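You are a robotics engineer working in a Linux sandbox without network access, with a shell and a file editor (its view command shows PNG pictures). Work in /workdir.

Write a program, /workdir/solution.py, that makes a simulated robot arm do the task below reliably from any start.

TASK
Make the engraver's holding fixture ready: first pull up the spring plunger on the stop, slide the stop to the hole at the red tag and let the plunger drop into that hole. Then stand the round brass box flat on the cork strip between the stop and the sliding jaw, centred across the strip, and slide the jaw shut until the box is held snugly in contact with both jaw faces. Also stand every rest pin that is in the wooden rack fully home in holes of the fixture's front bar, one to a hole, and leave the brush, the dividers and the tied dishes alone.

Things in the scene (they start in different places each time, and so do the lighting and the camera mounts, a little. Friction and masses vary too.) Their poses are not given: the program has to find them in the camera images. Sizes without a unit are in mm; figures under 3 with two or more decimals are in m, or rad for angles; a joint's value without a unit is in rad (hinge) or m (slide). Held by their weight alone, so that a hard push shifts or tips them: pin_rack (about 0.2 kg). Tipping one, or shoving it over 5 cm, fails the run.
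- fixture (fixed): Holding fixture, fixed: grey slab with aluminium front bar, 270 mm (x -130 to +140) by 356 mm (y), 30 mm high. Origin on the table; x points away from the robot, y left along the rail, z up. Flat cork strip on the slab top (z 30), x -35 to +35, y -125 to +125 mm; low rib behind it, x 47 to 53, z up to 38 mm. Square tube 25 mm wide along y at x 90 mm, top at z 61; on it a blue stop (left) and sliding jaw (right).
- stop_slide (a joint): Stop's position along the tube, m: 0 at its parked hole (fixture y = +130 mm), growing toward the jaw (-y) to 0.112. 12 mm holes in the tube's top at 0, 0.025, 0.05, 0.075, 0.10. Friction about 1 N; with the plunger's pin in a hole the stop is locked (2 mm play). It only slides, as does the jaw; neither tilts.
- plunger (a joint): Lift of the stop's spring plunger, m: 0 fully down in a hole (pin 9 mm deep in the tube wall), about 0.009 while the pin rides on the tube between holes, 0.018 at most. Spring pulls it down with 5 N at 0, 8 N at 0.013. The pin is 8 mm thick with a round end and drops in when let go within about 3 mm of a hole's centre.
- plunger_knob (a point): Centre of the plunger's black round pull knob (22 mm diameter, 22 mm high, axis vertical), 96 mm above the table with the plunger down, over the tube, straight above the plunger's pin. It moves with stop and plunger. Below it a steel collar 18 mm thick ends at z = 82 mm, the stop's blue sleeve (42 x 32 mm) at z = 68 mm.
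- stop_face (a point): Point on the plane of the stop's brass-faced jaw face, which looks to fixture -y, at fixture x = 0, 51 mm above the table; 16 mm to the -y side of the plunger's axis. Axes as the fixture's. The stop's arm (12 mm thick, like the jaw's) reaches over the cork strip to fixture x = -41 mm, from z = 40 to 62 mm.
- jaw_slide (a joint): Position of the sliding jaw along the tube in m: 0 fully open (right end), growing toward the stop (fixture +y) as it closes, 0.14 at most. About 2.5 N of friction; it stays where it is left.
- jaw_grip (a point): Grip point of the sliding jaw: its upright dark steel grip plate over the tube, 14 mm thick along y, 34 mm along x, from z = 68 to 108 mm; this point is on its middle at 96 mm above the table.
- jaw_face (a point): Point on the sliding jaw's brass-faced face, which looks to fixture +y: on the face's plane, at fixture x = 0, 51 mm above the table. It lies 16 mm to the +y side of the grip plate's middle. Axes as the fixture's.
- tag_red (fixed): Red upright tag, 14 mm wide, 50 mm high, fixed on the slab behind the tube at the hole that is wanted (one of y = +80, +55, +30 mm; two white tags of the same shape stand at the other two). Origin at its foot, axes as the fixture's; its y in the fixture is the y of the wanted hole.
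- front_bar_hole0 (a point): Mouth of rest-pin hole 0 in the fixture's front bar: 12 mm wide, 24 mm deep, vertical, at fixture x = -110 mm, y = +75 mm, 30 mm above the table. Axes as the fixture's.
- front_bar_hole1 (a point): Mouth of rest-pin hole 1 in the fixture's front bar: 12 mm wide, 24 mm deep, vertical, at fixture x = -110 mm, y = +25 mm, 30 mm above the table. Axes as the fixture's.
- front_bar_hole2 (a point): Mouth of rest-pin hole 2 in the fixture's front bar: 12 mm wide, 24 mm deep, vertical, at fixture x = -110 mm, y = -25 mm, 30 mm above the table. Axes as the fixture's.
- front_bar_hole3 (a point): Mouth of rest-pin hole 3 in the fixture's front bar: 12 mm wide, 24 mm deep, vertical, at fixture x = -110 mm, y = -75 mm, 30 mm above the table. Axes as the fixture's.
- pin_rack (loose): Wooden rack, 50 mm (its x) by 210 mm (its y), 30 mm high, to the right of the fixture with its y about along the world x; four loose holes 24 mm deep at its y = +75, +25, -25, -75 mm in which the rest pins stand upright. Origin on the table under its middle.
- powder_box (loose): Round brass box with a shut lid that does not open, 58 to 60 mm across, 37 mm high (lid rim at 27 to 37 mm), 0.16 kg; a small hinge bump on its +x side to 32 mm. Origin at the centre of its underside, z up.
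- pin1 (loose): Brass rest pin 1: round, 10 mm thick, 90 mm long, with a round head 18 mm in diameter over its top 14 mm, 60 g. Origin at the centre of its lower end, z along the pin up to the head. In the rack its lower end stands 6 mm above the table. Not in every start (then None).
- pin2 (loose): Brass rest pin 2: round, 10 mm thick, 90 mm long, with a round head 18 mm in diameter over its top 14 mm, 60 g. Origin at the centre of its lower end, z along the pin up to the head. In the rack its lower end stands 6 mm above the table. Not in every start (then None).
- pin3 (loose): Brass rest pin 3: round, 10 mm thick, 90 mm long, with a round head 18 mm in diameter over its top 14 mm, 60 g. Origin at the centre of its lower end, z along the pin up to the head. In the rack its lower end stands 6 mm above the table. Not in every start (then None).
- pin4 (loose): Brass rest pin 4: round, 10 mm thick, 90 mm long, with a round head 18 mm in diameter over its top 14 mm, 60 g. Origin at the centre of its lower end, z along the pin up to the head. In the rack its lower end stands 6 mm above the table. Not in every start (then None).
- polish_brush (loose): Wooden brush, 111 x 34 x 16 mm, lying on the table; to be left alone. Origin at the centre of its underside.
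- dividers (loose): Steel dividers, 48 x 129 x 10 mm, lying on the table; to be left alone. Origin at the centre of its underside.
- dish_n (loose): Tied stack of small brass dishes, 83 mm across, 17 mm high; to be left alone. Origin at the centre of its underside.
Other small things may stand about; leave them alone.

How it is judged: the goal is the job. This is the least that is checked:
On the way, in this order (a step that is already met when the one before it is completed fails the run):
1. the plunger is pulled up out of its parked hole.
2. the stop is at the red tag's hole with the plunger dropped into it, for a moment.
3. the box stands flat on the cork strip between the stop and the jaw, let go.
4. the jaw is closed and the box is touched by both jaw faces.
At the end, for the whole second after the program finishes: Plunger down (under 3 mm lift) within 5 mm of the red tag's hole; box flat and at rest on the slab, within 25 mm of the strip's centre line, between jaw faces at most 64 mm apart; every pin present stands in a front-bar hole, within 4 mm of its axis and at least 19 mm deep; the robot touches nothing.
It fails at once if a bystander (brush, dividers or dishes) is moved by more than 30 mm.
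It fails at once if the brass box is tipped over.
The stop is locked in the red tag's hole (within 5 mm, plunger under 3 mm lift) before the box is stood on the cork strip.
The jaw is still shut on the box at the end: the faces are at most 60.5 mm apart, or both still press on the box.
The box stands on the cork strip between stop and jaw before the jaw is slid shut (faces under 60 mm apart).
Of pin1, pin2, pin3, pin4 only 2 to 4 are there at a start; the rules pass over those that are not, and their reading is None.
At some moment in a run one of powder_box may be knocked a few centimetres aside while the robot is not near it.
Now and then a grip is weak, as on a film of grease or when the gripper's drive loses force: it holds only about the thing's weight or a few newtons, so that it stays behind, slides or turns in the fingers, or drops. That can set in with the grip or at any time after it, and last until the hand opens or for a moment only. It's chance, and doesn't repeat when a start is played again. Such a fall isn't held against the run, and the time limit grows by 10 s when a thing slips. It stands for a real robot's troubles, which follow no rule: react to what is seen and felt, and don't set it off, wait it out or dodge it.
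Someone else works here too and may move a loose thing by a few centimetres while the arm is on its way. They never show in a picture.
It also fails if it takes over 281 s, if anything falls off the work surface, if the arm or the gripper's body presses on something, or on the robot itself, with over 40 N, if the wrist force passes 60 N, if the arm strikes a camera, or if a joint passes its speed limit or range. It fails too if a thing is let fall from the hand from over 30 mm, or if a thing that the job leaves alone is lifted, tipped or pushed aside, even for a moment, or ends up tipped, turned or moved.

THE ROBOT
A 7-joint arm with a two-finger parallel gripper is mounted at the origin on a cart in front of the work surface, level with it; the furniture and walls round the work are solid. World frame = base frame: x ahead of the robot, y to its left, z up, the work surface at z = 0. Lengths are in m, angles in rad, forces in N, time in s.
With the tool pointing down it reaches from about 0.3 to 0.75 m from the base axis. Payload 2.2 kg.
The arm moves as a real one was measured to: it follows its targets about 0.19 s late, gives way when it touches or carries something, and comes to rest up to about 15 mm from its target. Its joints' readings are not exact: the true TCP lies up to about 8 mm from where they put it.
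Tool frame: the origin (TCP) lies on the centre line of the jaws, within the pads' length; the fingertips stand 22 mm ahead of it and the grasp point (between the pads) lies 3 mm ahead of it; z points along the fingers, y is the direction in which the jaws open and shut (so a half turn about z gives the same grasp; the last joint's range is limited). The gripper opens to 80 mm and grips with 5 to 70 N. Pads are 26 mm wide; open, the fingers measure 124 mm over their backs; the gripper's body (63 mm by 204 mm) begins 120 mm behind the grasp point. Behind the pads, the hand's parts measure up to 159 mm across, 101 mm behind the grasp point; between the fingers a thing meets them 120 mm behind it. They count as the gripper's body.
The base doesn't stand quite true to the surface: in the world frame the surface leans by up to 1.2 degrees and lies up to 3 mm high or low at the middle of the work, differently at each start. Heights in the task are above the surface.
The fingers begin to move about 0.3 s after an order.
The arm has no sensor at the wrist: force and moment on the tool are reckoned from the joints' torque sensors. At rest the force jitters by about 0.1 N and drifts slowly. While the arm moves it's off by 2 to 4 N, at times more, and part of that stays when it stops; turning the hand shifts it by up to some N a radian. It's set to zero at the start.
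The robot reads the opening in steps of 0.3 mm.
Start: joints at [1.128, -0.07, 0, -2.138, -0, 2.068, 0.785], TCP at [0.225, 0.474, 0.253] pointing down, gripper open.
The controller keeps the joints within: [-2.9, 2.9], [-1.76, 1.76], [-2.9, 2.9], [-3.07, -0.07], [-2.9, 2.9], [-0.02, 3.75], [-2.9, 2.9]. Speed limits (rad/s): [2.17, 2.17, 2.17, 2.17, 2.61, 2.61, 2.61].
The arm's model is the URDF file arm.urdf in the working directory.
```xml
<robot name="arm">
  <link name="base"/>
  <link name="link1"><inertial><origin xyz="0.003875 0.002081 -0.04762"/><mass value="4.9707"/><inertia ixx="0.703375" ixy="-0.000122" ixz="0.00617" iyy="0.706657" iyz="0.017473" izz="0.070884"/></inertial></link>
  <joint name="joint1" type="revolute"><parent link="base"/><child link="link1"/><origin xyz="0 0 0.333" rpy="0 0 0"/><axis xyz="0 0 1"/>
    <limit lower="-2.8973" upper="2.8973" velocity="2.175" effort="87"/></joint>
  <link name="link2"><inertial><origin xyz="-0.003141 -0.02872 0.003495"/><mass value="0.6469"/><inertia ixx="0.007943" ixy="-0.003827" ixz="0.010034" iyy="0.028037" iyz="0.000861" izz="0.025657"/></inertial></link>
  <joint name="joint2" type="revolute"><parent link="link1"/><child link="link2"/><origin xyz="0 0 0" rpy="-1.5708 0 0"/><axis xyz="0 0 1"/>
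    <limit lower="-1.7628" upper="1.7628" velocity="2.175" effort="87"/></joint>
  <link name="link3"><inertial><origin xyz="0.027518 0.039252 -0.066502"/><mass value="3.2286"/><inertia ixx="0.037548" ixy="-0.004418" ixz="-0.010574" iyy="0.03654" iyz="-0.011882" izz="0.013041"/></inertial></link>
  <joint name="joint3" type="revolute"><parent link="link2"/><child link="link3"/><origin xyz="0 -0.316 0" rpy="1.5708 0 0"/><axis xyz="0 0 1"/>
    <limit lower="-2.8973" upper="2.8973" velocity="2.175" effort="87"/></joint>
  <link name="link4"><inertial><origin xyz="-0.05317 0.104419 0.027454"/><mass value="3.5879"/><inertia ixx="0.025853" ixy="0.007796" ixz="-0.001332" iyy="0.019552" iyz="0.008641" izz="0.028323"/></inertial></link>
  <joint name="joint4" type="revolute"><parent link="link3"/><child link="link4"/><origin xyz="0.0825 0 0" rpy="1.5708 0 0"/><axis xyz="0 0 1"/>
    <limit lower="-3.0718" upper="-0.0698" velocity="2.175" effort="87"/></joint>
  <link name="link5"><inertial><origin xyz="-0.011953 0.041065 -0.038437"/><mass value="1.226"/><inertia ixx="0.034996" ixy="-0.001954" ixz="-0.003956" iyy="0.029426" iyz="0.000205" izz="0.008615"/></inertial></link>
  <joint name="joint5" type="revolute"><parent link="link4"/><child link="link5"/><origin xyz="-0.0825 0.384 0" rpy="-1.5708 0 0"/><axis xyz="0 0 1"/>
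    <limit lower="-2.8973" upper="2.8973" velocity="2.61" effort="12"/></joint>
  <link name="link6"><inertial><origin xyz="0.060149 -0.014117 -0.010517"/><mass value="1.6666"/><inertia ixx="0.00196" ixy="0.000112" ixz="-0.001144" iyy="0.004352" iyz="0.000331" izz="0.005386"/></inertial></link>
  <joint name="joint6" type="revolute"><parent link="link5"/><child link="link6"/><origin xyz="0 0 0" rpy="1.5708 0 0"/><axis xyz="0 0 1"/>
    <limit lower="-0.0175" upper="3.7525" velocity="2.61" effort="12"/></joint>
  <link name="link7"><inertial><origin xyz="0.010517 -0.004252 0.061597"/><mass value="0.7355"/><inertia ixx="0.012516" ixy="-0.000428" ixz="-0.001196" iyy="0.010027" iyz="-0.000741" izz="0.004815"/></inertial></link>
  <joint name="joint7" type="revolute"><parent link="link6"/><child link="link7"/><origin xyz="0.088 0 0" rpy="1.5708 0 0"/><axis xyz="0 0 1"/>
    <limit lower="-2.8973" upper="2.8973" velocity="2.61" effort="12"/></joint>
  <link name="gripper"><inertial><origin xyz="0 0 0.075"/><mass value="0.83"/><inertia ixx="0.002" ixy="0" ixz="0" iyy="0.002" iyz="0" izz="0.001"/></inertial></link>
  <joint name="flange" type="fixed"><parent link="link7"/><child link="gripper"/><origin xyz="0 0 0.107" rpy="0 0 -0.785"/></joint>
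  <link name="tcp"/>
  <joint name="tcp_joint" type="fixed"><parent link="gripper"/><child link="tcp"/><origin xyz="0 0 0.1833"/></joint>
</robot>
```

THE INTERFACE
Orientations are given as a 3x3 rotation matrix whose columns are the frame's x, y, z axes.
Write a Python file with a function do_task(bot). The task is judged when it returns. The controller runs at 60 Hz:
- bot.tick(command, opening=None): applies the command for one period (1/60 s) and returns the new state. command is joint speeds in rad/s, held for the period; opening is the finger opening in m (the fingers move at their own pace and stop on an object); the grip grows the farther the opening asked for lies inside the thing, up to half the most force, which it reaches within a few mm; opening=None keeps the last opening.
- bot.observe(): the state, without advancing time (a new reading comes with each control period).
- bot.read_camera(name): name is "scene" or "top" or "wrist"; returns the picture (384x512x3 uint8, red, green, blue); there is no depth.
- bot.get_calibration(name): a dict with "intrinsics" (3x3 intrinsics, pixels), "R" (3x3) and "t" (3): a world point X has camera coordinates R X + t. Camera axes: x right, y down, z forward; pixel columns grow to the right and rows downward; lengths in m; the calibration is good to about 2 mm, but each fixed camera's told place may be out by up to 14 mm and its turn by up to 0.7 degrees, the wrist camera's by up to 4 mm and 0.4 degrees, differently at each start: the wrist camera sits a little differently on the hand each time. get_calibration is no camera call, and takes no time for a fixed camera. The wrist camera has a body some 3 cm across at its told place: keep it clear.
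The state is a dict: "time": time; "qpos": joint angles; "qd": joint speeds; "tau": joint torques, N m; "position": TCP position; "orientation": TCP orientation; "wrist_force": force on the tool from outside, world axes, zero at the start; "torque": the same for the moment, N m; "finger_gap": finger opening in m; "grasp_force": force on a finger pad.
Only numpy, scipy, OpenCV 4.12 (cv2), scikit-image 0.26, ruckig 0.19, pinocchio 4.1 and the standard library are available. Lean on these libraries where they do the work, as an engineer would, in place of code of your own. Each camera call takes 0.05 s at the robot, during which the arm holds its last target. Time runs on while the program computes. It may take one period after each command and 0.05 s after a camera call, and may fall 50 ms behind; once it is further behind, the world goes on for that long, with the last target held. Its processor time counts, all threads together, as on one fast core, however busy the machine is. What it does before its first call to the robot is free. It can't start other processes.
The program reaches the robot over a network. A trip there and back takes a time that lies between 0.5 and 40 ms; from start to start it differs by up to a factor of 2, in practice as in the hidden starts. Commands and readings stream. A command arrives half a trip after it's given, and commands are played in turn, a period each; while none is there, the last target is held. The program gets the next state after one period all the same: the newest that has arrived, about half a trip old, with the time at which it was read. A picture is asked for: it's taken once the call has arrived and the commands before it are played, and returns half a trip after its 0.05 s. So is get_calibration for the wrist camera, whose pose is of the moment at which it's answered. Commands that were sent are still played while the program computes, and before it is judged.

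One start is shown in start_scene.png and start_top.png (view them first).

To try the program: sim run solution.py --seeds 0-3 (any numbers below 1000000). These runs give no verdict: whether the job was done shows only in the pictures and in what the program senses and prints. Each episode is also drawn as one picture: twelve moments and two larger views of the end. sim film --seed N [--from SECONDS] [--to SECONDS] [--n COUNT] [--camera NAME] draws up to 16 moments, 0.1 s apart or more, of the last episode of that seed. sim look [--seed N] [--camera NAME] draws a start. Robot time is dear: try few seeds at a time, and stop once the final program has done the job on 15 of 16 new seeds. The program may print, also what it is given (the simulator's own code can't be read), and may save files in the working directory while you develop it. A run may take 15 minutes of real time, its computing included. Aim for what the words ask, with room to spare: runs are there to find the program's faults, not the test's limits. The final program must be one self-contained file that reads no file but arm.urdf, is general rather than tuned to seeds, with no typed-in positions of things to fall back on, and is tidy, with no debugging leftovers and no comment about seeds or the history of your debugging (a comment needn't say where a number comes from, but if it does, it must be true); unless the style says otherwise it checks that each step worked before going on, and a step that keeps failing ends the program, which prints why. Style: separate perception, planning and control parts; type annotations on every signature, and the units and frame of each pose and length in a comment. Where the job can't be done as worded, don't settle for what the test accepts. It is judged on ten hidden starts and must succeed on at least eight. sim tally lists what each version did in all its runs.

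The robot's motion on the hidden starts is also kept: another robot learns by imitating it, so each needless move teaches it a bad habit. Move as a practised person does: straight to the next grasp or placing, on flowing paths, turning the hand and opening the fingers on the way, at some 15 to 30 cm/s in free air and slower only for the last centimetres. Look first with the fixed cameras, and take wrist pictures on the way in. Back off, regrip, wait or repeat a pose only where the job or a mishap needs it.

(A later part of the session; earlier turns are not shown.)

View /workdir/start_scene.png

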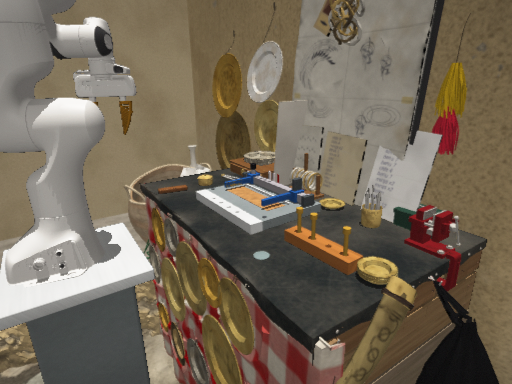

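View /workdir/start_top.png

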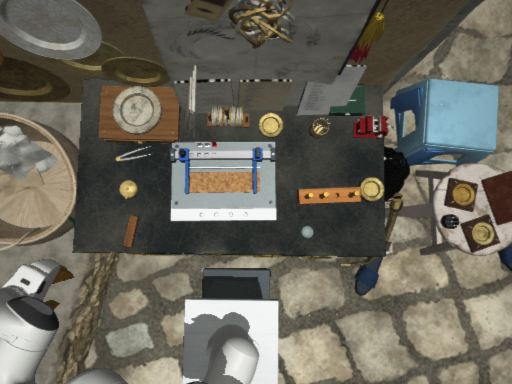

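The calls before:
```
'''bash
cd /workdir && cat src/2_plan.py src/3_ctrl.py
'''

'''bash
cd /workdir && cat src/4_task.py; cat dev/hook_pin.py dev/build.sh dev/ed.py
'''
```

```text
# ======================================================================================
# Planning
# ======================================================================================

CRUISE_SPEED, TURN_SPEED = 0.21, 1.1        # m/s and rad/s that set a free stroke's duration
DOWN = np.diag([1.0, -1.0, -1.0, 1.0])      # the tool pointing straight down
UP = np.array([0.0, 0.0, 1.0])
HEIGHT = np.r_[UP, 0.0, 0.0, 0.0]           # picks the height out of a Hand


def hand_pose(hand: Hand) -> Pose:
    """The tool's pose in the world for a Hand."""
    pose = make_pose(hand[:3])
    pose[:3, :3] = pin.rpy.rpyToMatrix(hand[3:])
    return pose @ DOWN


def hand_of(tool: Pose) -> Hand:
    """The Hand for a pose of the tool in the world."""
    return np.r_[tool[:3, 3], pin.rpy.matrixToRpy((tool @ DOWN)[:3, :3])]


def hand_at(frame: Pose, point: Sequence[float], yaw: float = 0.0, tilt: float = 0.0) -> Hand:
    """The Hand that points down at a point (m) of a frame, turned by `yaw` about that frame's z
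    axis and with the fingers pointing ahead by `tilt` (rad)."""
    return hand_of(frame @ make_pose(point, (0, 0, yaw)) @ make_pose((0, 0, 0), (0, -tilt, 0)) @ DOWN)


def ease(phase: float) -> float:
    """Share of a minimum-jerk stroke that is done at a share of its time."""
    u = min(max(phase, 0.0), 1.0)
    return u ** 3 * (10 - 15 * u + 6 * u * u)


def stroke_time(change: Hand) -> float:
    """Duration (s) of a free stroke by this change of the Hand."""
    length, turn = np.linalg.norm(change[:3]), np.linalg.norm(change[3:])
    return float(max(0.42 + length / CRUISE_SPEED, 0.3 + turn / TURN_SPEED))


class Path:
    """The hand's planned way: a sum of overlapping minimum-jerk strokes, so that legs and
    corrections blend into each other. Times are on the path's own clock (s)."""

    def __init__(self, hand: Hand) -> None:
        self.now = 0.0
        self.base = hand.copy()
        self.strokes: list[tuple[float, float, Hand]] = []   # start, duration, change

    @property
    def goal(self) -> Hand:
        """Where the hand is once all strokes are done."""
        return self.base + sum(change for _, _, change in self.strokes)

    @property
    def end(self) -> float:
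        """When all strokes are done."""
        return max([self.now] + [start + duration for start, duration, _ in self.strokes])

    def at(self, time: float) -> Hand:
        """The Hand that is due now or later."""
        return self.base + sum(change * ease((time - start) / duration)
                               for start, duration, change in self.strokes)

    def time_at_height(self, z: float) -> float:
        """When the hand first gets up to this world height (m), or else the path's end."""
        times = np.arange(self.now, self.end, 0.02)
        return next((time for time in times if self.at(time)[2] >= z), self.end)

    def advance(self, period: float) -> Hand:
        """Move the clock on (s) and return the Hand that is due."""
        self.now += period
        self.base = self.base + sum(c for s, d, c in self.strokes if s + d <= self.now)
        self.strokes = [(s, d, c) for s, d, c in self.strokes if s + d > self.now]
        return self.at(self.now)

    def add(self, change: Hand, duration: float | None = None, start: float = 0.0) -> None:
        """Add a stroke that starts now or later."""
        self.strokes.append((max(start, self.now), duration or stroke_time(change), change))

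    def shift(self, offset: Array, duration: float | None = None, start: float = 0.0) -> None:
        """Add a stroke by an offset (m, world) that does not turn the hand."""
        self.add(np.r_[offset, 0.0, 0.0, 0.0], duration, start)

    def steer(self, goal: Hand) -> None:
        """Bend the path to a new goal, without ending later unless the change needs it."""
        change = goal - self.goal
        self.add(change, max(self.end - self.now, stroke_time(change) - 0.2))

    def reset(self, hand: Hand) -> None:
        """Drop all strokes and stay at this Hand."""
        self.base, self.strokes = hand.copy(), []

    def brake(self) -> None:
        """Drop all strokes and come smoothly to rest, as in the second half of a stroke."""
        duration, hand = 0.6, self.at(self.now)
        change = (self.at(self.now + 0.001) - hand) / 0.001 * duration / 1.875
        self.base, self.strokes = hand - change / 2, [(self.now - duration / 2, duration, change)]

    def travel(self, goal: Hand, cruise: float = 0.0) -> None:
        """Add an arc to a goal that rises early, to the world height `cruise` (m) at least, and
        sinks late."""
        duration = stroke_time(goal - self.goal)
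        rise = (max(cruise, goal[2], self.goal[2]) - self.goal[2]) * HEIGHT
        self.add(rise, min(duration, stroke_time(rise)))
        change = goal - self.goal
        fall_time = min(duration, stroke_time(change * HEIGHT) + 0.3)
        self.add(change * (1 - HEIGHT), duration)
        self.add(change * HEIGHT, fall_time, self.now + duration - fall_time)


# ---- Grasps and placings, each as a Hand ----

RAIL_TILT = np.radians(25)     # over the tube the hand leans back, clear of what stands behind
BOX_GRIP_Z = 0.034             # m, TCP above the box's underside
BOX_PLAY = 0.005               # m left between box and stop on setting it down
HINGE_ANGLE = np.radians(40)   # grip to hinge: neither the pads nor the jaw faces meet the bump
PIN_GRIP_DEPTH = 0.005         # m, TCP below a standing pin's top
PIN_HOVER = 0.022              # m from a pin's foot to the bar, where the way in starts
SCOOP_TILT = np.radians(45)    # a lying pin is taken at this slant, so it can be turned upright
SCOOP_YAW = np.radians(-40)    # at the bar the slanted hand leans to the free right side
OVER_ALL = HANDLE_TOP + FINGERTIP + 0.010   # m, TCP height at which the fingers clear everything


def knob_grasp(scene: Scene) -> Hand:
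    """On the plunger's knob, the pads facing along the tube."""
    return hand_at(scene.fixture, (TUBE_X - 0.002, scene.stop_y, KNOB_Z + 0.005), tilt=RAIL_TILT)


def plate_grasp(scene: Scene) -> Hand:
    """On the jaw's grip plate."""
    return hand_at(scene.fixture, (TUBE_X - 0.002, scene.jaw_y, PLATE_Z + 0.008), tilt=RAIL_TILT)


def box_grasp(scene: Scene) -> Hand:
    """On the box: askew to its hinge on the table, parallel to the jaws on the fixture."""
    on_table = scene.box[2, 3] < SLAB_TOP / 2
    askew = wrap(scene.hinge or 0.0, np.pi) - HINGE_ANGLE if on_table else 0.0
    return hand_at(scene.fixture, scene.box[:3, 3] + (0, 0, BOX_GRIP_Z), np.pi / 2 + askew)


def box_place(scene: Scene) -> Array:
    """Where the box is stood (m, fixture frame)."""
    return np.array([0.0, scene.stop_y - FACE_OFFSET - BOX_PLAY - BOX_RADIUS, SLAB_TOP])


def jaw_shut_y(scene: Scene) -> float:
    """Fixture y (m) of the grip plate when the jaw holds the box against the stop."""
    return scene.stop_y - 2 * FACE_OFFSET - 2 * BOX_RADIUS


def pin_grasp(scene: Scene) -> Hand:
    """On the head of the rack's next pin."""
    return hand_at(scene.fixture @ scene.pin_top(scene.next_pin()), (0, 0, -PIN_GRIP_DEPTH))


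def out_of_turn(scene: Scene) -> bool:
    """Whether the last joint cannot point the tool's x axis along the lying pin."""
    pose = scene.fixture @ scene.fallen
    return not np.arctan2(pose[1, 3], pose[0, 3]) - 1.85 < heading(pose) < 2.6


def shaft_grasp(scene: Scene) -> Hand:
    """From straight above on a lying pin's middle, the fingertips just over what it lies on."""
    return hand_at(scene.fixture @ scene.fallen, (-0.005, 0, FINGERTIP + 0.006),
                   np.pi * out_of_turn(scene))


def scoop_spot(scene: Scene) -> Pose:
    """Where a pin has to lie (fixture frame) for the slanted hand to have room."""
    return make_pose(scene.box_start[:3, 3] * (1, 1, 0), (0, 0, np.radians(85)))


def scoop_grasp(scene: Scene) -> Hand:
    """At a slant on a lying pin's head, the fingers pointing towards its foot and the pads'
    lower corner just over the table."""
    corner = np.array([(HEAD_LENGTH - PIN_LENGTH) / 2 + 0.003, 0.0, 0.0015])
    ahead = np.array([np.sin(SCOOP_TILT), 0.0, -np.cos(SCOOP_TILT)])
    across = np.array([np.cos(SCOOP_TILT), 0.0, np.sin(SCOOP_TILT)])
    return hand_at(scene.fixture @ scene.fallen, corner - FINGERTIP * ahead + PAD_HALF * across,
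                   tilt=SCOOP_TILT)


def scooped(scene: Scene) -> Pose:
    """Pose in the tool frame of a pin's top after `scoop_grasp`, with z from foot to head."""
    slope = (HEAD_RADIUS - PIN_RADIUS) / (PIN_LENGTH - HEAD_LENGTH)
    top = make_pose((-PIN_LENGTH / 2, 0, HEAD_RADIUS), (0, slope - np.pi / 2, 0))
    return np.linalg.inv(hand_pose(scoop_grasp(scene))) @ scene.fixture @ scene.fallen @ top


def insertion(scene: Scene, held: Pose, eye: Array, place: Pose, above: float) -> Hand:
    """Holds a pin upright with its foot `above` (m) a hole's mouth, `place` (fixture frame).
    `held`, the pin's top, and the camera's place `eye` (m) are in the tool frame. Near the hole
    the foot is on the camera's line of sight to it: along that line it meets the hole even if
    its distance from the camera was misjudged."""
    tool = scene.fixture @ raised(place, PIN_LENGTH) @ np.linalg.inv(held)
    up = scene.fixture[:3, 2]
    sight = tool[:3, :3] @ (eye - apply(held, (0, 0, -PIN_LENGTH)))
    aside = sight / (sight @ up) - up
    offset = above * up + aside * np.clip(above, -0.0006 / np.linalg.norm(aside), PIN_HOVER)
    return hand_of(tool) + np.r_[offset, 0, 0, 0]


def clearance(scene: Scene, start: Array, end: Array) -> float:
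    """Height (m) above the table that a pin's foot needs between two points of the fixture frame."""
    tops = [max(a[2], b[2]) for a, b, radius in scene.rods()
            if band(start, end, radius + 0.015)(*np.linspace(a, b, 12).T[:2]).any()]
    return max([SLAB_TOP] + [top + 0.008 for top in tops])


def lookout(scene: Scene, point: Array, eye: Array) -> Hand:
    """Shows the wrist camera (at `eye`, m, tool frame) the surroundings of a point of the
    fixture frame, staying in front of the tube."""
    return hand_at(scene.fixture, (np.clip(point[0] - eye[0], -0.19, 0.02), point[1], 0.20))


# ======================================================================================
# Control
# ======================================================================================

PERIOD = 1 / 60
# The arm's response as fitted to recorded motions: springs and dampers in the joints and at the
# flange pull it to its target after a delay, against dry friction in the joints.
JOINT_STIFFNESS = np.array([46.5, 36.2, 53.7, 24.2, 38.8, 26.5, 6.9])   # N m/rad
JOINT_DAMPING = np.array([6.2, 8.8, 6.3, 5.4, 4.5, 2.1, 0.9])           # N m s/rad
FLANGE_STIFFNESS = np.array([435.0] * 3 + [12.7] * 3)                   # N/m, N m/rad
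FLANGE_DAMPING = np.array([40.0] * 3 + [1.66] * 3)                      # N s/m, N m s/rad
JOINT_FRICTION = np.array([0.83, 1.16, 0.65, 0.80, 0.90, 0.83, 0.27])   # N m
ROTOR_INERTIA = np.array([0.10, 0.16, 0.11, 0.07, 0.02, 0.03, 0.02])    # kg m^2
RESPONSE_DELAY = 0.085                                                  # s
FRICTION_SHARE = 0.82   # of the friction that is fed forward; the integrator makes up the rest
CATCH_UP_RATE = 10.0    # 1/s, turns a joint's error into a wanted speed
SLIP_SPEED = 0.010      # rad/s of wanted speed from which the whole feed-forward applies
INTEGRAL_RATE = 3.0     # 1/s
CALM_SPEED = 0.3        # rad/s above which the integrator fades out
STIFFENING = 0.4        # stiffness added in free air, as a share of the arm's own
MAX_PLANNED = 1.5       # rad/s of any joint, above which the path is played more slowly
MAX_COMMAND = 1.9       # rad/s
PICTURE_AGE = 0.046     # s from a picture to the first reading after it
PAD_GIVE = 0.008        # m, at most, by which a gripped thing reads narrower than it is
FIRM_GRIP = 15.0        # N on a pad
FORCE_LIMIT = 35.0      # N on the tool at which the program gives up


class Arm:
    """Makes the soft arm follow a Path. A frictionless model of the arm gets the same targets as
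    the real one, and the real one is steered to stay with the model."""

    def __init__(self, bot: Any, model: pin.Model) -> None:
        self.bot, self.model, self.data = bot, model, model.createData()
        self.tcp, self.flange = model.getFrameId("tcp"), model.getFrameId("gripper")
        self.state: dict[str, Any] = bot.observe()
        joints = np.array(self.state["qpos"])                  # rad, as are the next four
        self.sent, self.led, self.planned, self.ideal = (joints.copy() for _ in range(4))
        self.planned_speed, self.ideal_speed = np.zeros(7), np.zeros(7)   # rad/s
        self.pace = 1.0                    # path time per real time
        self.clock = self.state["time"]
        self.history = deque([np.r_[self.clock, joints]], maxlen=30)   # time and ideal joints
        self.trim = np.zeros(7)            # integrator, N m
        self.free_trim = self.trim         # the same before the last grip
        self.yielding = False              # in contact: act as a spring, without integrating
        self.load = np.zeros(3)            # force that the tool exerts, N, world
        self.load_goal, self.load_rate = np.zeros(3), 0.0   # N and N/s
        self.opening: float | None = None  # ordered finger opening, m
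        self.forces = deque([np.zeros(3)], maxlen=5)
        self.path = Path(hand_of(self.pose))

    @property
    def position(self) -> Array:
        """Measured TCP (m, world)."""
        return np.array(self.state["position"])

    @property
    def pose(self) -> Pose:
        """Measured pose of the tool in the world."""
        return self.pose_at(self.state["qpos"])

    @property
    def gap(self) -> float:
        """Measured finger opening (m)."""
        return float(self.state["finger_gap"])

    @property
    def force(self) -> Array:
        """Smoothed outside force on the tool (N, world). Its zero drifts: use differences."""
        return np.mean(self.forces, axis=0)

    @property
    def lag(self) -> Array:
        """How far the TCP is from where it would be in free air (m, world)."""
        return self.position - self.pose_at(self._expected())[:3, 3]

    def pose_at(self, joints: Array) -> Pose:
        """Pose of the tool in the world at these joint angles (rad)."""
        pin.framesForwardKinematics(self.model, self.data, np.asarray(joints))
        return self.data.oMf[self.tcp].homogeneous.copy()

    def _jacobian(self, joints: Array, frame: int) -> Array:
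        """A frame's Jacobian in world axes at these joint angles (rad)."""
        return pin.computeFrameJacobian(self.model, self.data, joints, frame,
                                        pin.LOCAL_WORLD_ALIGNED)

    def _expected(self) -> Array:
        """Joint angles (rad) that the newest reading should show."""
        history = np.array(self.history)
        time = self.state["time"] - RESPONSE_DELAY
        return np.array([np.interp(time, history[:, 0], angles) for angles in history[:, 1:].T])

    def _solve(self, goal: Pose) -> Array:
        """Joint angles (rad) for a tool pose (world) close to the last planned one. The third
        joint stays put, so a pose always has the same joint angles and reading error."""
        joints = self.planned.copy()
        for _ in range(2):
            pose, jacobian = self.pose_at(joints), self._jacobian(joints, self.tcp)
            jacobian[:, 2] = 0.0
            error = np.r_[goal[:3, 3] - pose[:3, 3], pin.log3(goal[:3, :3] @ pose[:3, :3].T)]
            joints += jacobian.T @ np.linalg.solve(jacobian @ jacobian.T + 1e-5 * np.eye(6), error)
        if np.linalg.norm(error) > 0.02:
            raise StepFailed("the hand cannot get to where it has to be")
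        return np.clip(joints, self.model.lowerPositionLimit + 0.08,
                       self.model.upperPositionLimit - 0.08)

    def step(self) -> None:
        """Follow the path for one control period."""
        planned = self._solve(hand_pose(self.path.advance(self.pace * PERIOD)))
        speed = (planned - self.planned) / PERIOD
        self.pace = min(1.0, self.pace * (MAX_PLANNED / max(np.abs(speed).max(), 1.0)) ** 0.2)
        acceleration = np.clip((speed - self.planned_speed) / PERIOD, -3.0, 3.0)
        self.planned, self.planned_speed = planned, speed

        jacobian = self._jacobian(self.ideal, self.flange)
        stiffness = np.diag(JOINT_STIFFNESS) + jacobian.T * FLANGE_STIFFNESS @ jacobian
        damping = np.diag(JOINT_DAMPING) + jacobian.T * FLANGE_DAMPING @ jacobian
        inertia = pin.crba(self.model, self.data, self.ideal) + np.diag(ROTOR_INERTIA)

        def run_model() -> None:
            """Advance the frictionless model by one period."""
            self.ideal_speed = np.linalg.solve(
                inertia + PERIOD * damping,
                inertia @ self.ideal_speed + PERIOD * stiffness @ (self.led - self.ideal))
            self.ideal = self.ideal + PERIOD * self.ideal_speed
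            self.clock += PERIOD
            self.history.append(np.r_[self.clock, self.ideal])

        while self.clock < self.state["time"] - PERIOD / 2:   # the last target was held meanwhile
            run_model()
        self.clock = self.state["time"]
        self.history[-1][0] = self.clock
        self.led = planned + np.linalg.solve(stiffness, damping @ speed + inertia @ acceleration)
        run_model()

        error = self._expected() - self.state["qpos"]
        pull = np.zeros(7) if self.yielding else stiffness @ error
        calm = 1 / (1 + (np.linalg.norm(speed) / CALM_SPEED) ** 2)
        self.trim = np.clip(self.trim + calm * INTEGRAL_RATE * PERIOD * pull,
                            -JOINT_FRICTION, JOINT_FRICTION)
        change = self.load_goal - self.load
        self.load = self.load + unit(change) * min(np.linalg.norm(change), self.load_rate * PERIOD)
        wanted = self.ideal_speed + CATCH_UP_RATE * error
        torque = FRICTION_SHARE * JOINT_FRICTION * np.clip(wanted / SLIP_SPEED, -1.0, 1.0) \
            + STIFFENING * pull + self.trim + self._jacobian(self.ideal, self.tcp)[:3].T @ self.load
        command = (self.led + np.linalg.solve(stiffness, torque) - self.sent) / PERIOD
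        command /= max(1.0, np.abs(command).max() / MAX_COMMAND)
        self.sent += command * PERIOD
        self.state = self.bot.tick(command, self.opening)
        self.forces.append(np.array(self.state["wrist_force"]))
        if np.linalg.norm(self.force) > FORCE_LIMIT:
            raise StepFailed("the hand presses on something unexpected")

    def run(self, until: float | None = None, stop: Callable[[], bool] = lambda: False) -> bool:
        """Follow the path until a time on its clock (by default its end); True if `stop` cut
        that short."""
        until = self.path.end if until is None else until
        while self.path.now < until:
            self.step()
            if stop():
                return True
        return False

    def wait(self, duration: float, stop: Callable[[], bool] = lambda: False) -> bool:
        """Follow the path for a while (s); True if `stop` cut that short."""
        return self.run(self.path.now + duration, stop)

    def exert(self, force: Array, duration: float) -> None:
        """Build up an expected load (N, world) over a time (s), so that the arm does not give."""
        self.load_goal, self.load_rate = force, np.linalg.norm(force - self.load) / duration

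    def relax(self, lean: Array | None = None) -> None:
        """End the path where the hand really is, or an offset (m, world) from there."""
        hand = hand_of(self.pose)
        hand[:3] += 0.0 if lean is None else lean
        self.path.reset(hand)
        self.planned = self._solve(hand_pose(hand))
        self.ideal, self.led = self.planned.copy(), self.planned.copy()
        self.planned_speed, self.ideal_speed = np.zeros(7), np.zeros(7)
        self.history = deque([np.r_[self.clock, self.ideal]], maxlen=self.history.maxlen)

    def grip(self, width: float) -> bool:
        """Close on a thing of this width (m); True once it is held firmly."""
        self.opening, self.free_trim = max(0.0, width - 2 * PAD_GIVE), self.trim
        gaps: deque[float] = deque(maxlen=4)

        def closed() -> bool:
            gaps.append(self.gap)
            resting = len(gaps) == gaps.maxlen and np.ptp(gaps) < 0.0005
            return resting and (self.firm() or self.gap < self.opening + 0.001)

        self.wait(1.2, closed)
        self.relax()
        return self.firm() and self.gap < width + 0.005

    def firm(self) -> bool:
        """Whether something is held with the full grip."""
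        return self.holds() and self.state["grasp_force"] > FIRM_GRIP

    def holds(self) -> bool:
        """Whether something still keeps the fingers from their ordered opening."""
        return self.gap > self.opening + 0.004

    def release(self, opening: float) -> None:
        """Open the fingers to this opening (m); return as soon as they are off the thing."""
        free = min(self.gap + PAD_GIVE, opening - 0.001)
        self.opening, self.trim = opening, self.free_trim
        self.wait(1.5, lambda: self.gap > free)

    def snap(self, camera: str) -> tuple[Array, Pose]:
        """A picture, and the tool's pose in the world at the moment it was taken."""
        before = self.bot.observe()
        picture = self.bot.read_camera(camera)
        self.state = self.bot.observe()
        moment = max(0.0, self.state["time"] - PICTURE_AGE - before["time"])
        return picture, self.pose_at(before["qpos"] + moment * np.asarray(before["qd"]))
```

```text
# ======================================================================================
# The task
# ======================================================================================

ATTEMPTS = 5
PLUNGER_LIFT, PLUNGER_PULL = 0.014, 8.0   # m, and the N that hold it there
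BOX_WEIGHT, PIN_WEIGHT, JAW_FRICTION = 1.6, 0.6, 2.5   # N
PIN_OPENING = 0.036                       # m
HOLE_PROBES = 0.0012 * np.array([(0, 0), (0, 0), (1, 0), (-1, 0), (0, 1), (0, -1)])   # m
SEARCH_STEPS = ((0, 0), (-0.13, 0), (0.13, 0), (0, -0.22), (0, 0.22))   # m, fixture x and y


class Job:
    """The steps of the task. Each one checks its result and tries again if need be."""

    def __init__(self, bot: Any, model: pin.Model) -> None:
        self.arm = Arm(bot, model)
        self.path = self.arm.path
        calibration = bot.get_calibration("wrist")
        picture, tool = self.arm.snap("wrist")
        self.wrist = WristCamera(picture, calibration, tool, self.arm.gap)
        self.eye = self.wrist.mount[:3, 3]   # m, tool frame
        calibration = bot.get_calibration("top")
        picture, _ = self.arm.snap("top")
        self.scene = Scene(View(picture.astype(np.float32), np.asarray(calibration["intrinsics"]),
                                told_camera(calibration)))
        self.missing = 0   # pins that have left the rack and stand in no hole

    # ---- Moves that the steps share ----

    def look(self) -> View:
        """A picture of the wrist camera."""
        return self.wrist.view(*self.arm.snap("wrist"), self.arm.gap)

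    def here(self) -> Array:
        """The TCP in the fixture's frame (m)."""
        return local(self.scene.fixture, self.arm.position)

    def level(self, height: float) -> float:
        """World z (m) of a height above the table, where the hand is going."""
        x, y, _ = local(self.scene.fixture, self.path.goal[:3])
        return float(apply(self.scene.fixture, (x, y, height))[2])

    def lift_off(self, clear: float, top: float, early: float = 0.2,
                 stop: Callable[[], bool] = lambda: False) -> bool:
        """Start straight up to a TCP height `top` (m) above the table. Return `early` (s) before
        the height `clear` (m) is passed, so that the next stroke gathers way meanwhile.
        True if `stop` cut that short."""
        self.arm.yielding = False
        self.path.shift(self.scene.fixture[:3, 2] * max(0.0, self.level(top) - self.path.goal[2]))
        return self.arm.run(self.path.time_at_height(self.level(clear)) - early, stop)

    def feel(self, direction: Array, limit: float, beyond: float = 0.1) -> bool:
        """Follow the path until `beyond` (s) its end; True if the tool meets `limit` (N) against
        its way along `direction` (world) first, in which case it stops there."""
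        start = self.arm.force
        touched = self.arm.run(self.path.end + beyond,
                               lambda: (start - self.arm.force) @ direction > limit)
        if touched:
            self.arm.relax()
        return touched

    def reach(self, grasp: Callable[[Scene], Hand], see: Callable[[View], bool],
              hover: Sequence[float], opening: float, cruise: float = 0.0) -> bool:
        """Take the open hand to a grasp, coming in from the offset `hover` (m, world) and aiming
        anew with pictures taken on the way. False if they do not show the thing, or if the
        fingers land on something. `cruise` is the least TCP height (m) on the way."""
        offset = np.r_[hover, 0.0, 0.0, 0.0]
        self.arm.opening = opening
        self.path.travel(grasp(self.scene) + offset, self.level(cruise))
        for lead in (0.75, 0.35, 0.15, 0.0, -0.2):
            self.arm.run(self.path.end - lead)
            seen = see(self.look())
            change = grasp(self.scene) + offset - self.path.goal
            self.path.steer(self.path.goal + change)
            if seen and lead < 0.5 and np.linalg.norm(change[:3]) < 0.010:
                self.path.add(-offset, 0.5 + np.linalg.norm(offset) / 0.2, self.path.end - 0.4)
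                return not self.feel(-UP, 7.0, -0.2)
        return False

    def pick_up(self, weight: float, clear: float, top: float) -> bool:
        """Start lifting the gripped thing (N) as `lift_off` does. If the grip gives way on the
        first centimetres, put the thing back and return False."""
        start = self.arm.position
        self.arm.exert(weight * UP, 0.2)
        if not self.lift_off(clear, top, 0.1, lambda: not self.arm.firm()):
            return True
        print("the grip gave way on lifting")
        self.arm.relax()
        if self.arm.holds():
            self.path.shift(start - self.arm.position)
            self.feel(-UP, 4.0)
        return False

    def carry(self, lead: float) -> bool:
        """Follow the path until `lead` (s) before its end; stop and return False if the thing in
        the hand is lost."""
        if self.arm.holds() and not self.arm.run(self.path.end - lead, lambda: not self.arm.holds()):
            return True
        print("the thing has slipped out of the hand")
        self.path.brake()
        self.arm.run()
        return False

    def set_down(self, drop: float, start: float) -> bool:
        """From a time (s) on the path, lower the held thing by about `drop` (m), the last
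        millimetres slowly; True once it is felt to stand."""
        down = -self.scene.fixture[:3, 2]
        self.path.shift((drop - 0.005) * down, 0.55 + drop / 0.2, start)
        self.path.shift(0.016 * down, 0.8, self.path.end - 0.4)
        self.arm.run(start)
        return self.feel(down, 4.5)

    def let_go(self, opening: float, clear: float = OVER_ALL - 0.008,
               lean: Array | None = None) -> None:
        """Take the load off what is held, but for a `lean` (m, world), open to `opening` (m) and
        start up to a TCP height `clear` (m) above the table."""
        self.arm.yielding = True
        self.arm.exert(np.zeros(3), 0.2)
        self.arm.relax(lean)
        self.arm.release(opening)
        self.lift_off(clear, clear + 0.018)

    def search_for(self, near: Array, found: Callable[[View, Pose], bool], what: str) -> None:
        """Look down from places around a point (m, fixture frame) until `found` holds for a
        picture and the pose (fixture frame) that it is centred on."""
        self.arm.opening = MAX_OPENING
        for step in SEARCH_STEPS:
            point = near + (*step, 0.0)
            self.path.travel(lookout(self.scene, point, self.eye))
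            self.arm.run()
            view = self.look()
            self.scene.see_fixture(view)
            if found(view, make_pose(point)):
                return
        raise StepFailed(f"{what} cannot be found")

    # ---- The stop ----

    def move_stop(self, goal_y: float) -> bool:
        """With the knob gripped: pull the plunger, slide it to fixture y `goal_y` (m) and let it
        down. True if it went all the way down there."""
        arm, up, along = self.arm, self.scene.fixture[:3, 2], self.scene.fixture[:3, 1]
        start, unloaded = arm.position, arm.force

        def lift() -> float:
            return (arm.position - start) @ up

        self.path.shift(PLUNGER_LIFT * up, 0.5)
        arm.exert(PLUNGER_PULL * up, 0.35)
        if not arm.wait(1.5, lambda: lift() > PLUNGER_LIFT - 0.003) or not arm.holds() \
                or (unloaded - arm.force) @ up < 0.4 * PLUNGER_PULL:
            return False
        way = goal_y - local(self.scene.fixture, start)[1]
        self.path.shift(way * along, 0.6 + abs(way) / 0.14)
        if self.feel(np.sign(way) * along, 10.0, -0.15):
            return False
        self.path.shift(-PLUNGER_LIFT * up, 0.6)
        arm.exert(np.zeros(3), 0.8)
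        arm.run()
        return arm.wait(0.6, lambda: lift() < 0.002)

    def set_stop(self) -> None:
        """Lock the stop in the red tag's hole."""
        scene = self.scene
        for _ in range(ATTEMPTS):
            dropped = self.reach(knob_grasp, scene.see_stop, (0, 0, 0.038), 0.046, OVER_ALL) \
                and self.arm.grip(KNOB_WIDTH) and self.move_stop(need(scene.tag_y, "the red tag"))
            self.let_go(0.046)
            seen = scene.see_stop(self.look())
            # The plunger's spring drops it into a hole that is this near.
            if seen and abs(scene.stop_y - scene.tag_y) < (0.0045 if dropped else 0.0025):
                scene.stop_y = scene.tag_y
                return
            print("the stop is not locked at the red tag yet")
        raise StepFailed("the stop could not be locked at the red tag")

    # ---- The box and the jaw ----

    def box_in_place(self) -> bool:
        """Whether the box was last seen on the cork's centre line between stop and jaw."""
        x, y, z = self.scene.box[:3, 3]
        return z > SLAB_TOP / 2 and abs(x) < 0.012 and self.scene.jaw_y < y < self.scene.stop_y

    def carry_box(self) -> bool:
        """With the box gripped: stand it on the cork beside the stop. True if it got there."""
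        arm, scene = self.arm, self.scene
        hover = ARM_TOP - SLAB_TOP + 0.014

        def above(play: float) -> Hand:
            return hand_at(scene.fixture, box_place(scene) + (0, -play, BOX_GRIP_Z + hover), np.pi / 2)

        top = SLAB_TOP + BOX_GRIP_Z + hover
        far = np.linalg.norm(scene.box[:3, 3] - box_place(scene)) > 0.2
        if not self.pick_up(BOX_WEIGHT, BOX_GRIP_Z + SLAB_TOP if far else top - 0.008, top):
            return False
        for play in (0.0, 0.008, 0.018):   # further from the stop if the box lands on its arm
            self.path.travel(above(play))
            if not self.carry(0.4):
                scene.box = make_pose(self.here() * (1, 1, 0))
                return False
            scene.see_fixture(self.look())
            self.path.steer(above(play))
            self.set_down(hover, self.path.end - 0.25)
            if self.here()[2] < SLAB_TOP + BOX_GRIP_Z + 0.026:
                scene.box = make_pose(self.here() * (1, 1, 0) + (0, 0, SLAB_TOP))
                return True
        raise StepFailed("something is in the way of the box")

    def find_lost_box(self) -> None:
        """Look for the box around where it last was."""
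        def found(view: View, centre: Pose) -> bool:
            self.scene.box = centre
            return self.scene.see_box(view, (0.13, 0.2))

        self.scene.hinge = None
        self.search_for(self.scene.box[:3, 3], found, "the box")

    def stand_box(self) -> None:
        """Stand the box on the cork strip."""
        scene = self.scene
        for attempt in range(ATTEMPTS):
            if attempt and not scene.see_box(self.look(), (0.1, 0.1)):
                self.find_lost_box()
            beside = scene.off_slab(apply(scene.fixture, scene.box[:3, 3])) and scene.box[1, 3] > 0.25
            hover = 0.045 if beside else OVER_ALL - BOX_GRIP_Z - scene.box[2, 3]
            stood = self.reach(box_grasp, scene.see_box, (0, 0, hover), MAX_OPENING) \
                and self.arm.grip(2 * BOX_RADIUS) and self.carry_box()
            self.let_go(MAX_OPENING - 0.004, OVER_ALL - 0.012 if stood else OVER_ALL)
            if stood:
                return
            print("the box is not on the cork yet")
            self.arm.run()
        raise StepFailed("the box could not be stood on the cork strip")

    def slide_jaw(self, goal_y: float, press: bool, see: Callable[[View], bool]) -> bool:
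        """Slide the jaw to fixture y `goal_y` (m) and, if asked to, press on beyond it. True if
        it was moved and, when pressing, felt to stall."""
        arm, scene = self.arm, self.scene
        if not (self.reach(plate_grasp, see, (0, 0, 0.036), 0.040, OVER_ALL)
                and (not press or self.box_in_place()) and arm.grip(PLATE_THICK)):
            self.let_go(0.040)
            return False
        way = goal_y - self.here()[1]
        along = scene.fixture[:3, 1] * (1.0 if press else np.sign(way))
        arm.exert(JAW_FRICTION * along, 0.2)
        self.path.shift(scene.fixture[:3, 1] * (way - 0.010 * press), 0.5 + abs(way) / 0.16)
        if press:
            self.path.shift(0.030 * along, 0.9, self.path.end - 0.4)
        stalled = self.feel(along, 13.0, 0.0) or arm.lag @ along < -0.004
        self.let_go(0.036, lean=0.002 * along * press)
        scene.see_jaw(self.look())
        return stalled == press

    def see_jaw_and_box(self, view: View) -> bool:
        """Measure the jaw, and the box too if it shows."""
        seen = self.scene.see_jaw(view)
        self.scene.see_box(view, (0.06, 0.06))
        return seen

    def clamped(self) -> bool:
        """Whether the box was last seen in place with the jaw shut on it."""
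        return self.box_in_place() and -0.003 < self.scene.jaw_y - jaw_shut_y(self.scene) < 0.006

    def clamp_box(self) -> None:
        """Stand the box between stop and jaw and shut the jaw on it."""
        scene = self.scene
        for _ in range(ATTEMPTS):
            if scene.jaw_y > jaw_shut_y(scene) + 0.006:   # the jaw met no box
                self.slide_jaw(jaw_shut_y(scene) - 0.030, False, scene.see_jaw)
                self.find_lost_box()
            if not self.box_in_place():
                if scene.jaw_y > jaw_shut_y(scene) - 0.020:
                    self.slide_jaw(jaw_shut_y(scene) - 0.030, False, scene.see_jaw)
                self.stand_box()
            if self.slide_jaw(jaw_shut_y(scene), True, self.see_jaw_and_box) and self.clamped():
                return
            print("the jaw is not shut on the box yet")
        raise StepFailed("the jaw could not be shut on the box")

    # ---- The pins ----

    def free_hole(self) -> int:
        """The bar's hole for the pin in the hand: the holes nearest the rack are used, the
        farthest of them first, so that no pin is carried over another."""
        free = np.flatnonzero(~self.scene.in_bar)
        return int(free[-min(len(free), self.scene.in_rack.sum() + self.missing)])

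    def insert_pin(self, gripped: Pose, height: float, yaw: float = 0.0) -> None:
        """Carry a lifted pin, its foot `height` (m) above the table, and stand it in the front
        bar with the hand turned by `yaw` (rad). `gripped` is its top's pose in the tool frame."""
        arm, scene, hole, held = self.arm, self.scene, self.free_hole(), gripped
        place = mouth = make_pose((BAR_HOLE_X, HOLE_YS[hole], SLAB_TOP), (0, 0, yaw))

        def over(above: float) -> Hand:
            return insertion(scene, held, self.eye, place, above)

        def aim(above: float) -> float:
            """Steer by a picture of pin and hole; return the size of the correction (m)."""
            nonlocal held
            view = self.look()
            scene.see_fixture(view)
            seen = fit_held_pin(view, gripped)
            held = held if seen is None else seen
            change = over(above) - self.path.goal
            self.path.steer(over(above))
            return float(np.linalg.norm(change[:2]))

        above = max(PIN_HOVER, height - SLAB_TOP)
        self.path.travel(over(above))
        for probe in HOLE_PROBES:
            place = mouth @ make_pose((*probe, 0.0))
            if not self.carry(0.4):
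                break
            aim(above)
            self.path.add(over(0.008) - self.path.goal, None, self.path.end - 0.35)
            for lead in (0.15, 0.0, 0.0):
                if not self.carry(lead) or aim(0.008) < 0.002:
                    break
            if not arm.holds():
                break
            self.path.add(over(-0.002) - self.path.goal, 0.55, self.path.end - 0.2)
            self.set_down(SLAB_TOP - PIN_FOOT_Z - 0.002, self.path.end - 0.2)
            foot = local(scene.fixture, apply(arm.pose @ held, (0, 0, -PIN_LENGTH)))
            if foot[2] < PIN_FOOT_Z + 0.012:
                scene.in_bar[hole] = True
                self.missing -= 1
                break
            print("the pin has not gone into its hole yet")
            above = 0.012
            self.path.shift(scene.fixture[:3, 2] * (SLAB_TOP + above - foot[2]))
            self.carry(-0.1)
        else:
            raise StepFailed("a pin does not go into the front bar")
        scene.fallen = make_pose(self.here())
        self.let_go(PIN_OPENING, PIN_TOP_Z + FINGERTIP + 0.006)

    def fetch_from_rack(self) -> None:
        """Take the rack's next pin to the front bar."""
        scene = self.scene
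        if not (self.reach(pin_grasp, scene.see_rack, (-0.018, 0, 0.042), PIN_OPENING)
                and self.arm.grip(2 * HEAD_RADIUS)):
            self.let_go(PIN_OPENING)
            return
        source = scene.next_pin()
        scene.in_rack[source] = False
        scene.heads.pop(source)
        self.missing += 1
        scene.fallen = make_pose(self.here())
        height = clearance(scene, self.here(), np.array([BAR_HOLE_X, HOLE_YS[self.free_hole()], 0]))
        hang = PIN_LENGTH - PIN_GRIP_DEPTH
        if self.pick_up(PIN_WEIGHT, hang + height + 0.003, hang + max(height + 0.01, 0.055)):
            self.insert_pin(make_pose((0, 0, -PIN_GRIP_DEPTH)) @ DOWN, height)
        else:
            self.let_go(PIN_OPENING)
            self.arm.run()
            self.recount(self.look())

    def recount(self, view: View) -> None:
        """Count the pins in the rack and the bar again, and with them the missing ones."""
        scene = self.scene
        total = scene.in_rack.sum() + scene.in_bar.sum() + self.missing
        scene.see_rack(view)
        scene.see_bar(view)
        self.missing = max(0, total - scene.in_rack.sum() - scene.in_bar.sum())

    def lay_out_fallen(self) -> bool:
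        """Take the lying pin from above and lay it on the spot for scooping; True if it is there."""
        arm, scene = self.arm, self.scene
        hover = OVER_ALL - FINGERTIP - scene.fallen[2, 3]
        self.reach(shaft_grasp, scene.see_fallen, (0, 0, hover), 0.032, OVER_ALL)
        reverse = out_of_turn(scene)
        if self.here()[2] < OVER_ALL - 0.03:
            self.path.shift(-0.040 * UP, 1.6, self.path.end - 0.2)
            self.feel(-UP, 4.0)
            self.path.shift(0.001 * UP, 0.2)
        laid = arm.grip(2 * PIN_RADIUS) and self.pick_up(PIN_WEIGHT, OVER_ALL, OVER_ALL + 0.02)
        if laid:
            # A pin that is held the other way round can be turned only part of the way.
            spot = scoop_spot(scene) @ make_pose((0, 0, 0), (0, 0, 0.6 * reverse))
            self.path.travel(hand_at(scene.fixture @ spot, (0, 0, FINGERTIP + 0.03), np.pi * reverse))
            laid = self.carry(0.3)
            scene.fallen = spot if laid else make_pose(self.here())
        if laid:
            self.set_down(0.028, self.path.now)
        self.let_go(0.032, 0.07 if laid else OVER_ALL)
        return laid

    def fetch_fallen(self) -> None:
        """Find a dropped pin, lay it where the hand has room to take it at a slant, and take it
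        from there to the front bar."""
        scene = self.scene

        def found(view: View, centre: Pose) -> bool:
            self.recount(view)
            scene.fallen = centre
            return not self.missing or scene.see_fallen(view, (0.12, 0.2))

        self.search_for(scene.fallen[:3, 3], found, "a dropped pin")
        if not self.missing:
            return
        for _ in range(2):
            off = np.linalg.inv(scoop_spot(scene)) @ scene.fallen
            if np.linalg.norm(off[:3, 3]) < 0.05 and abs(heading(off)) < 0.35:
                break
            if not self.lay_out_fallen():
                return
        height = HANDLE_TOP + 0.012
        if self.reach(scoop_grasp, scene.see_fallen, (0, -0.01, 0.05), PIN_OPENING) \
                and self.arm.grip(2 * HEAD_RADIUS) \
                and self.pick_up(PIN_WEIGHT, height, height + PIN_LENGTH):
            self.insert_pin(scooped(scene), height, SCOOP_YAW)
        else:
            self.let_go(PIN_OPENING)

    def stand_pins(self) -> None:
        """Stand every pin in the front bar."""
        scene, setbacks = self.scene, 0
        while self.missing or scene.in_rack.any():
            standing = scene.in_bar.sum()
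            if self.missing:
                self.fetch_fallen()
            else:
                self.fetch_from_rack()
            setbacks = setbacks + 1 if scene.in_bar.sum() <= standing else 0
            if setbacks > ATTEMPTS:
                raise StepFailed("a pin could not be brought to the front bar")

    # ---- The whole ----

    def run(self) -> None:
        """Do the task, and put right what a last look shows to be amiss."""
        self.set_stop()
        for _ in range(ATTEMPTS):
            if not self.clamped():
                self.clamp_box()
            self.stand_pins()
            self.arm.run(self.path.end + 0.1)
            view = self.look()
            self.recount(view)
            self.see_jaw_and_box(view)
            if self.clamped() and not self.missing and not self.scene.in_rack.any():
                return
            print("the last look shows something amiss")
        raise StepFailed("the fixture does not stay ready")


def do_task(bot: Any) -> None:
    """Set the stop, clamp the box and stand the pins; print why if a step keeps failing."""
    try:
        job = Job(bot, pin.buildModelFromUrdf("arm.urdf"))
        job.run()
        print(f"done: stop locked, box clamped, {job.scene.in_bar.sum()} pins in the front bar")
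    except StepFailed as failure:
        print(f"gave up: {failure}")
def _HOOK(r,o,st={}):
    s=getattr(r,'last',None)
    if s is None: return o
    if 't' not in st:
        st.setdefault('y',np.random.default_rng().uniform(-0.27,-0.1))
        if s['time']>19 and 0.0125<s['finger_gap']<0.016 and s['position'][2]>0.125 and s['position'][1]>st['y'] and s['position'][0]<0.53 and abs(s['qd'][0])>0.15:
            st['t']=s['time']; print('FORCED DROP',s['position'])
    if 't' in st and s['time']<st['t']+0.15: return 0.022
    return o
cat src/*.py > solution.py; cat solution.py dev/rec_tail.py $1 > dev/run.py
def sub(f,a,b):
    f={'H':'src/0_head.py','P':'src/1_perc.py','L':'src/2_plan.py','C':'src/3_ctrl.py','T':'src/4_task.py'}.get(f,f)
    s=open(f).read(); assert a in s,(f,a); open(f,'w').write(s.replace(a,b))
def between(f,a,b,new):
    f={'H':'src/0_head.py','P':'src/1_perc.py','L':'src/2_plan.py','C':'src/3_ctrl.py','T':'src/4_task.py'}.get(f,f)
    s=open(f).read(); i=s.index(a); j=s.index(b,i) if b else len(s); open(f,'w').write(s[:i]+new+s[j:])
```

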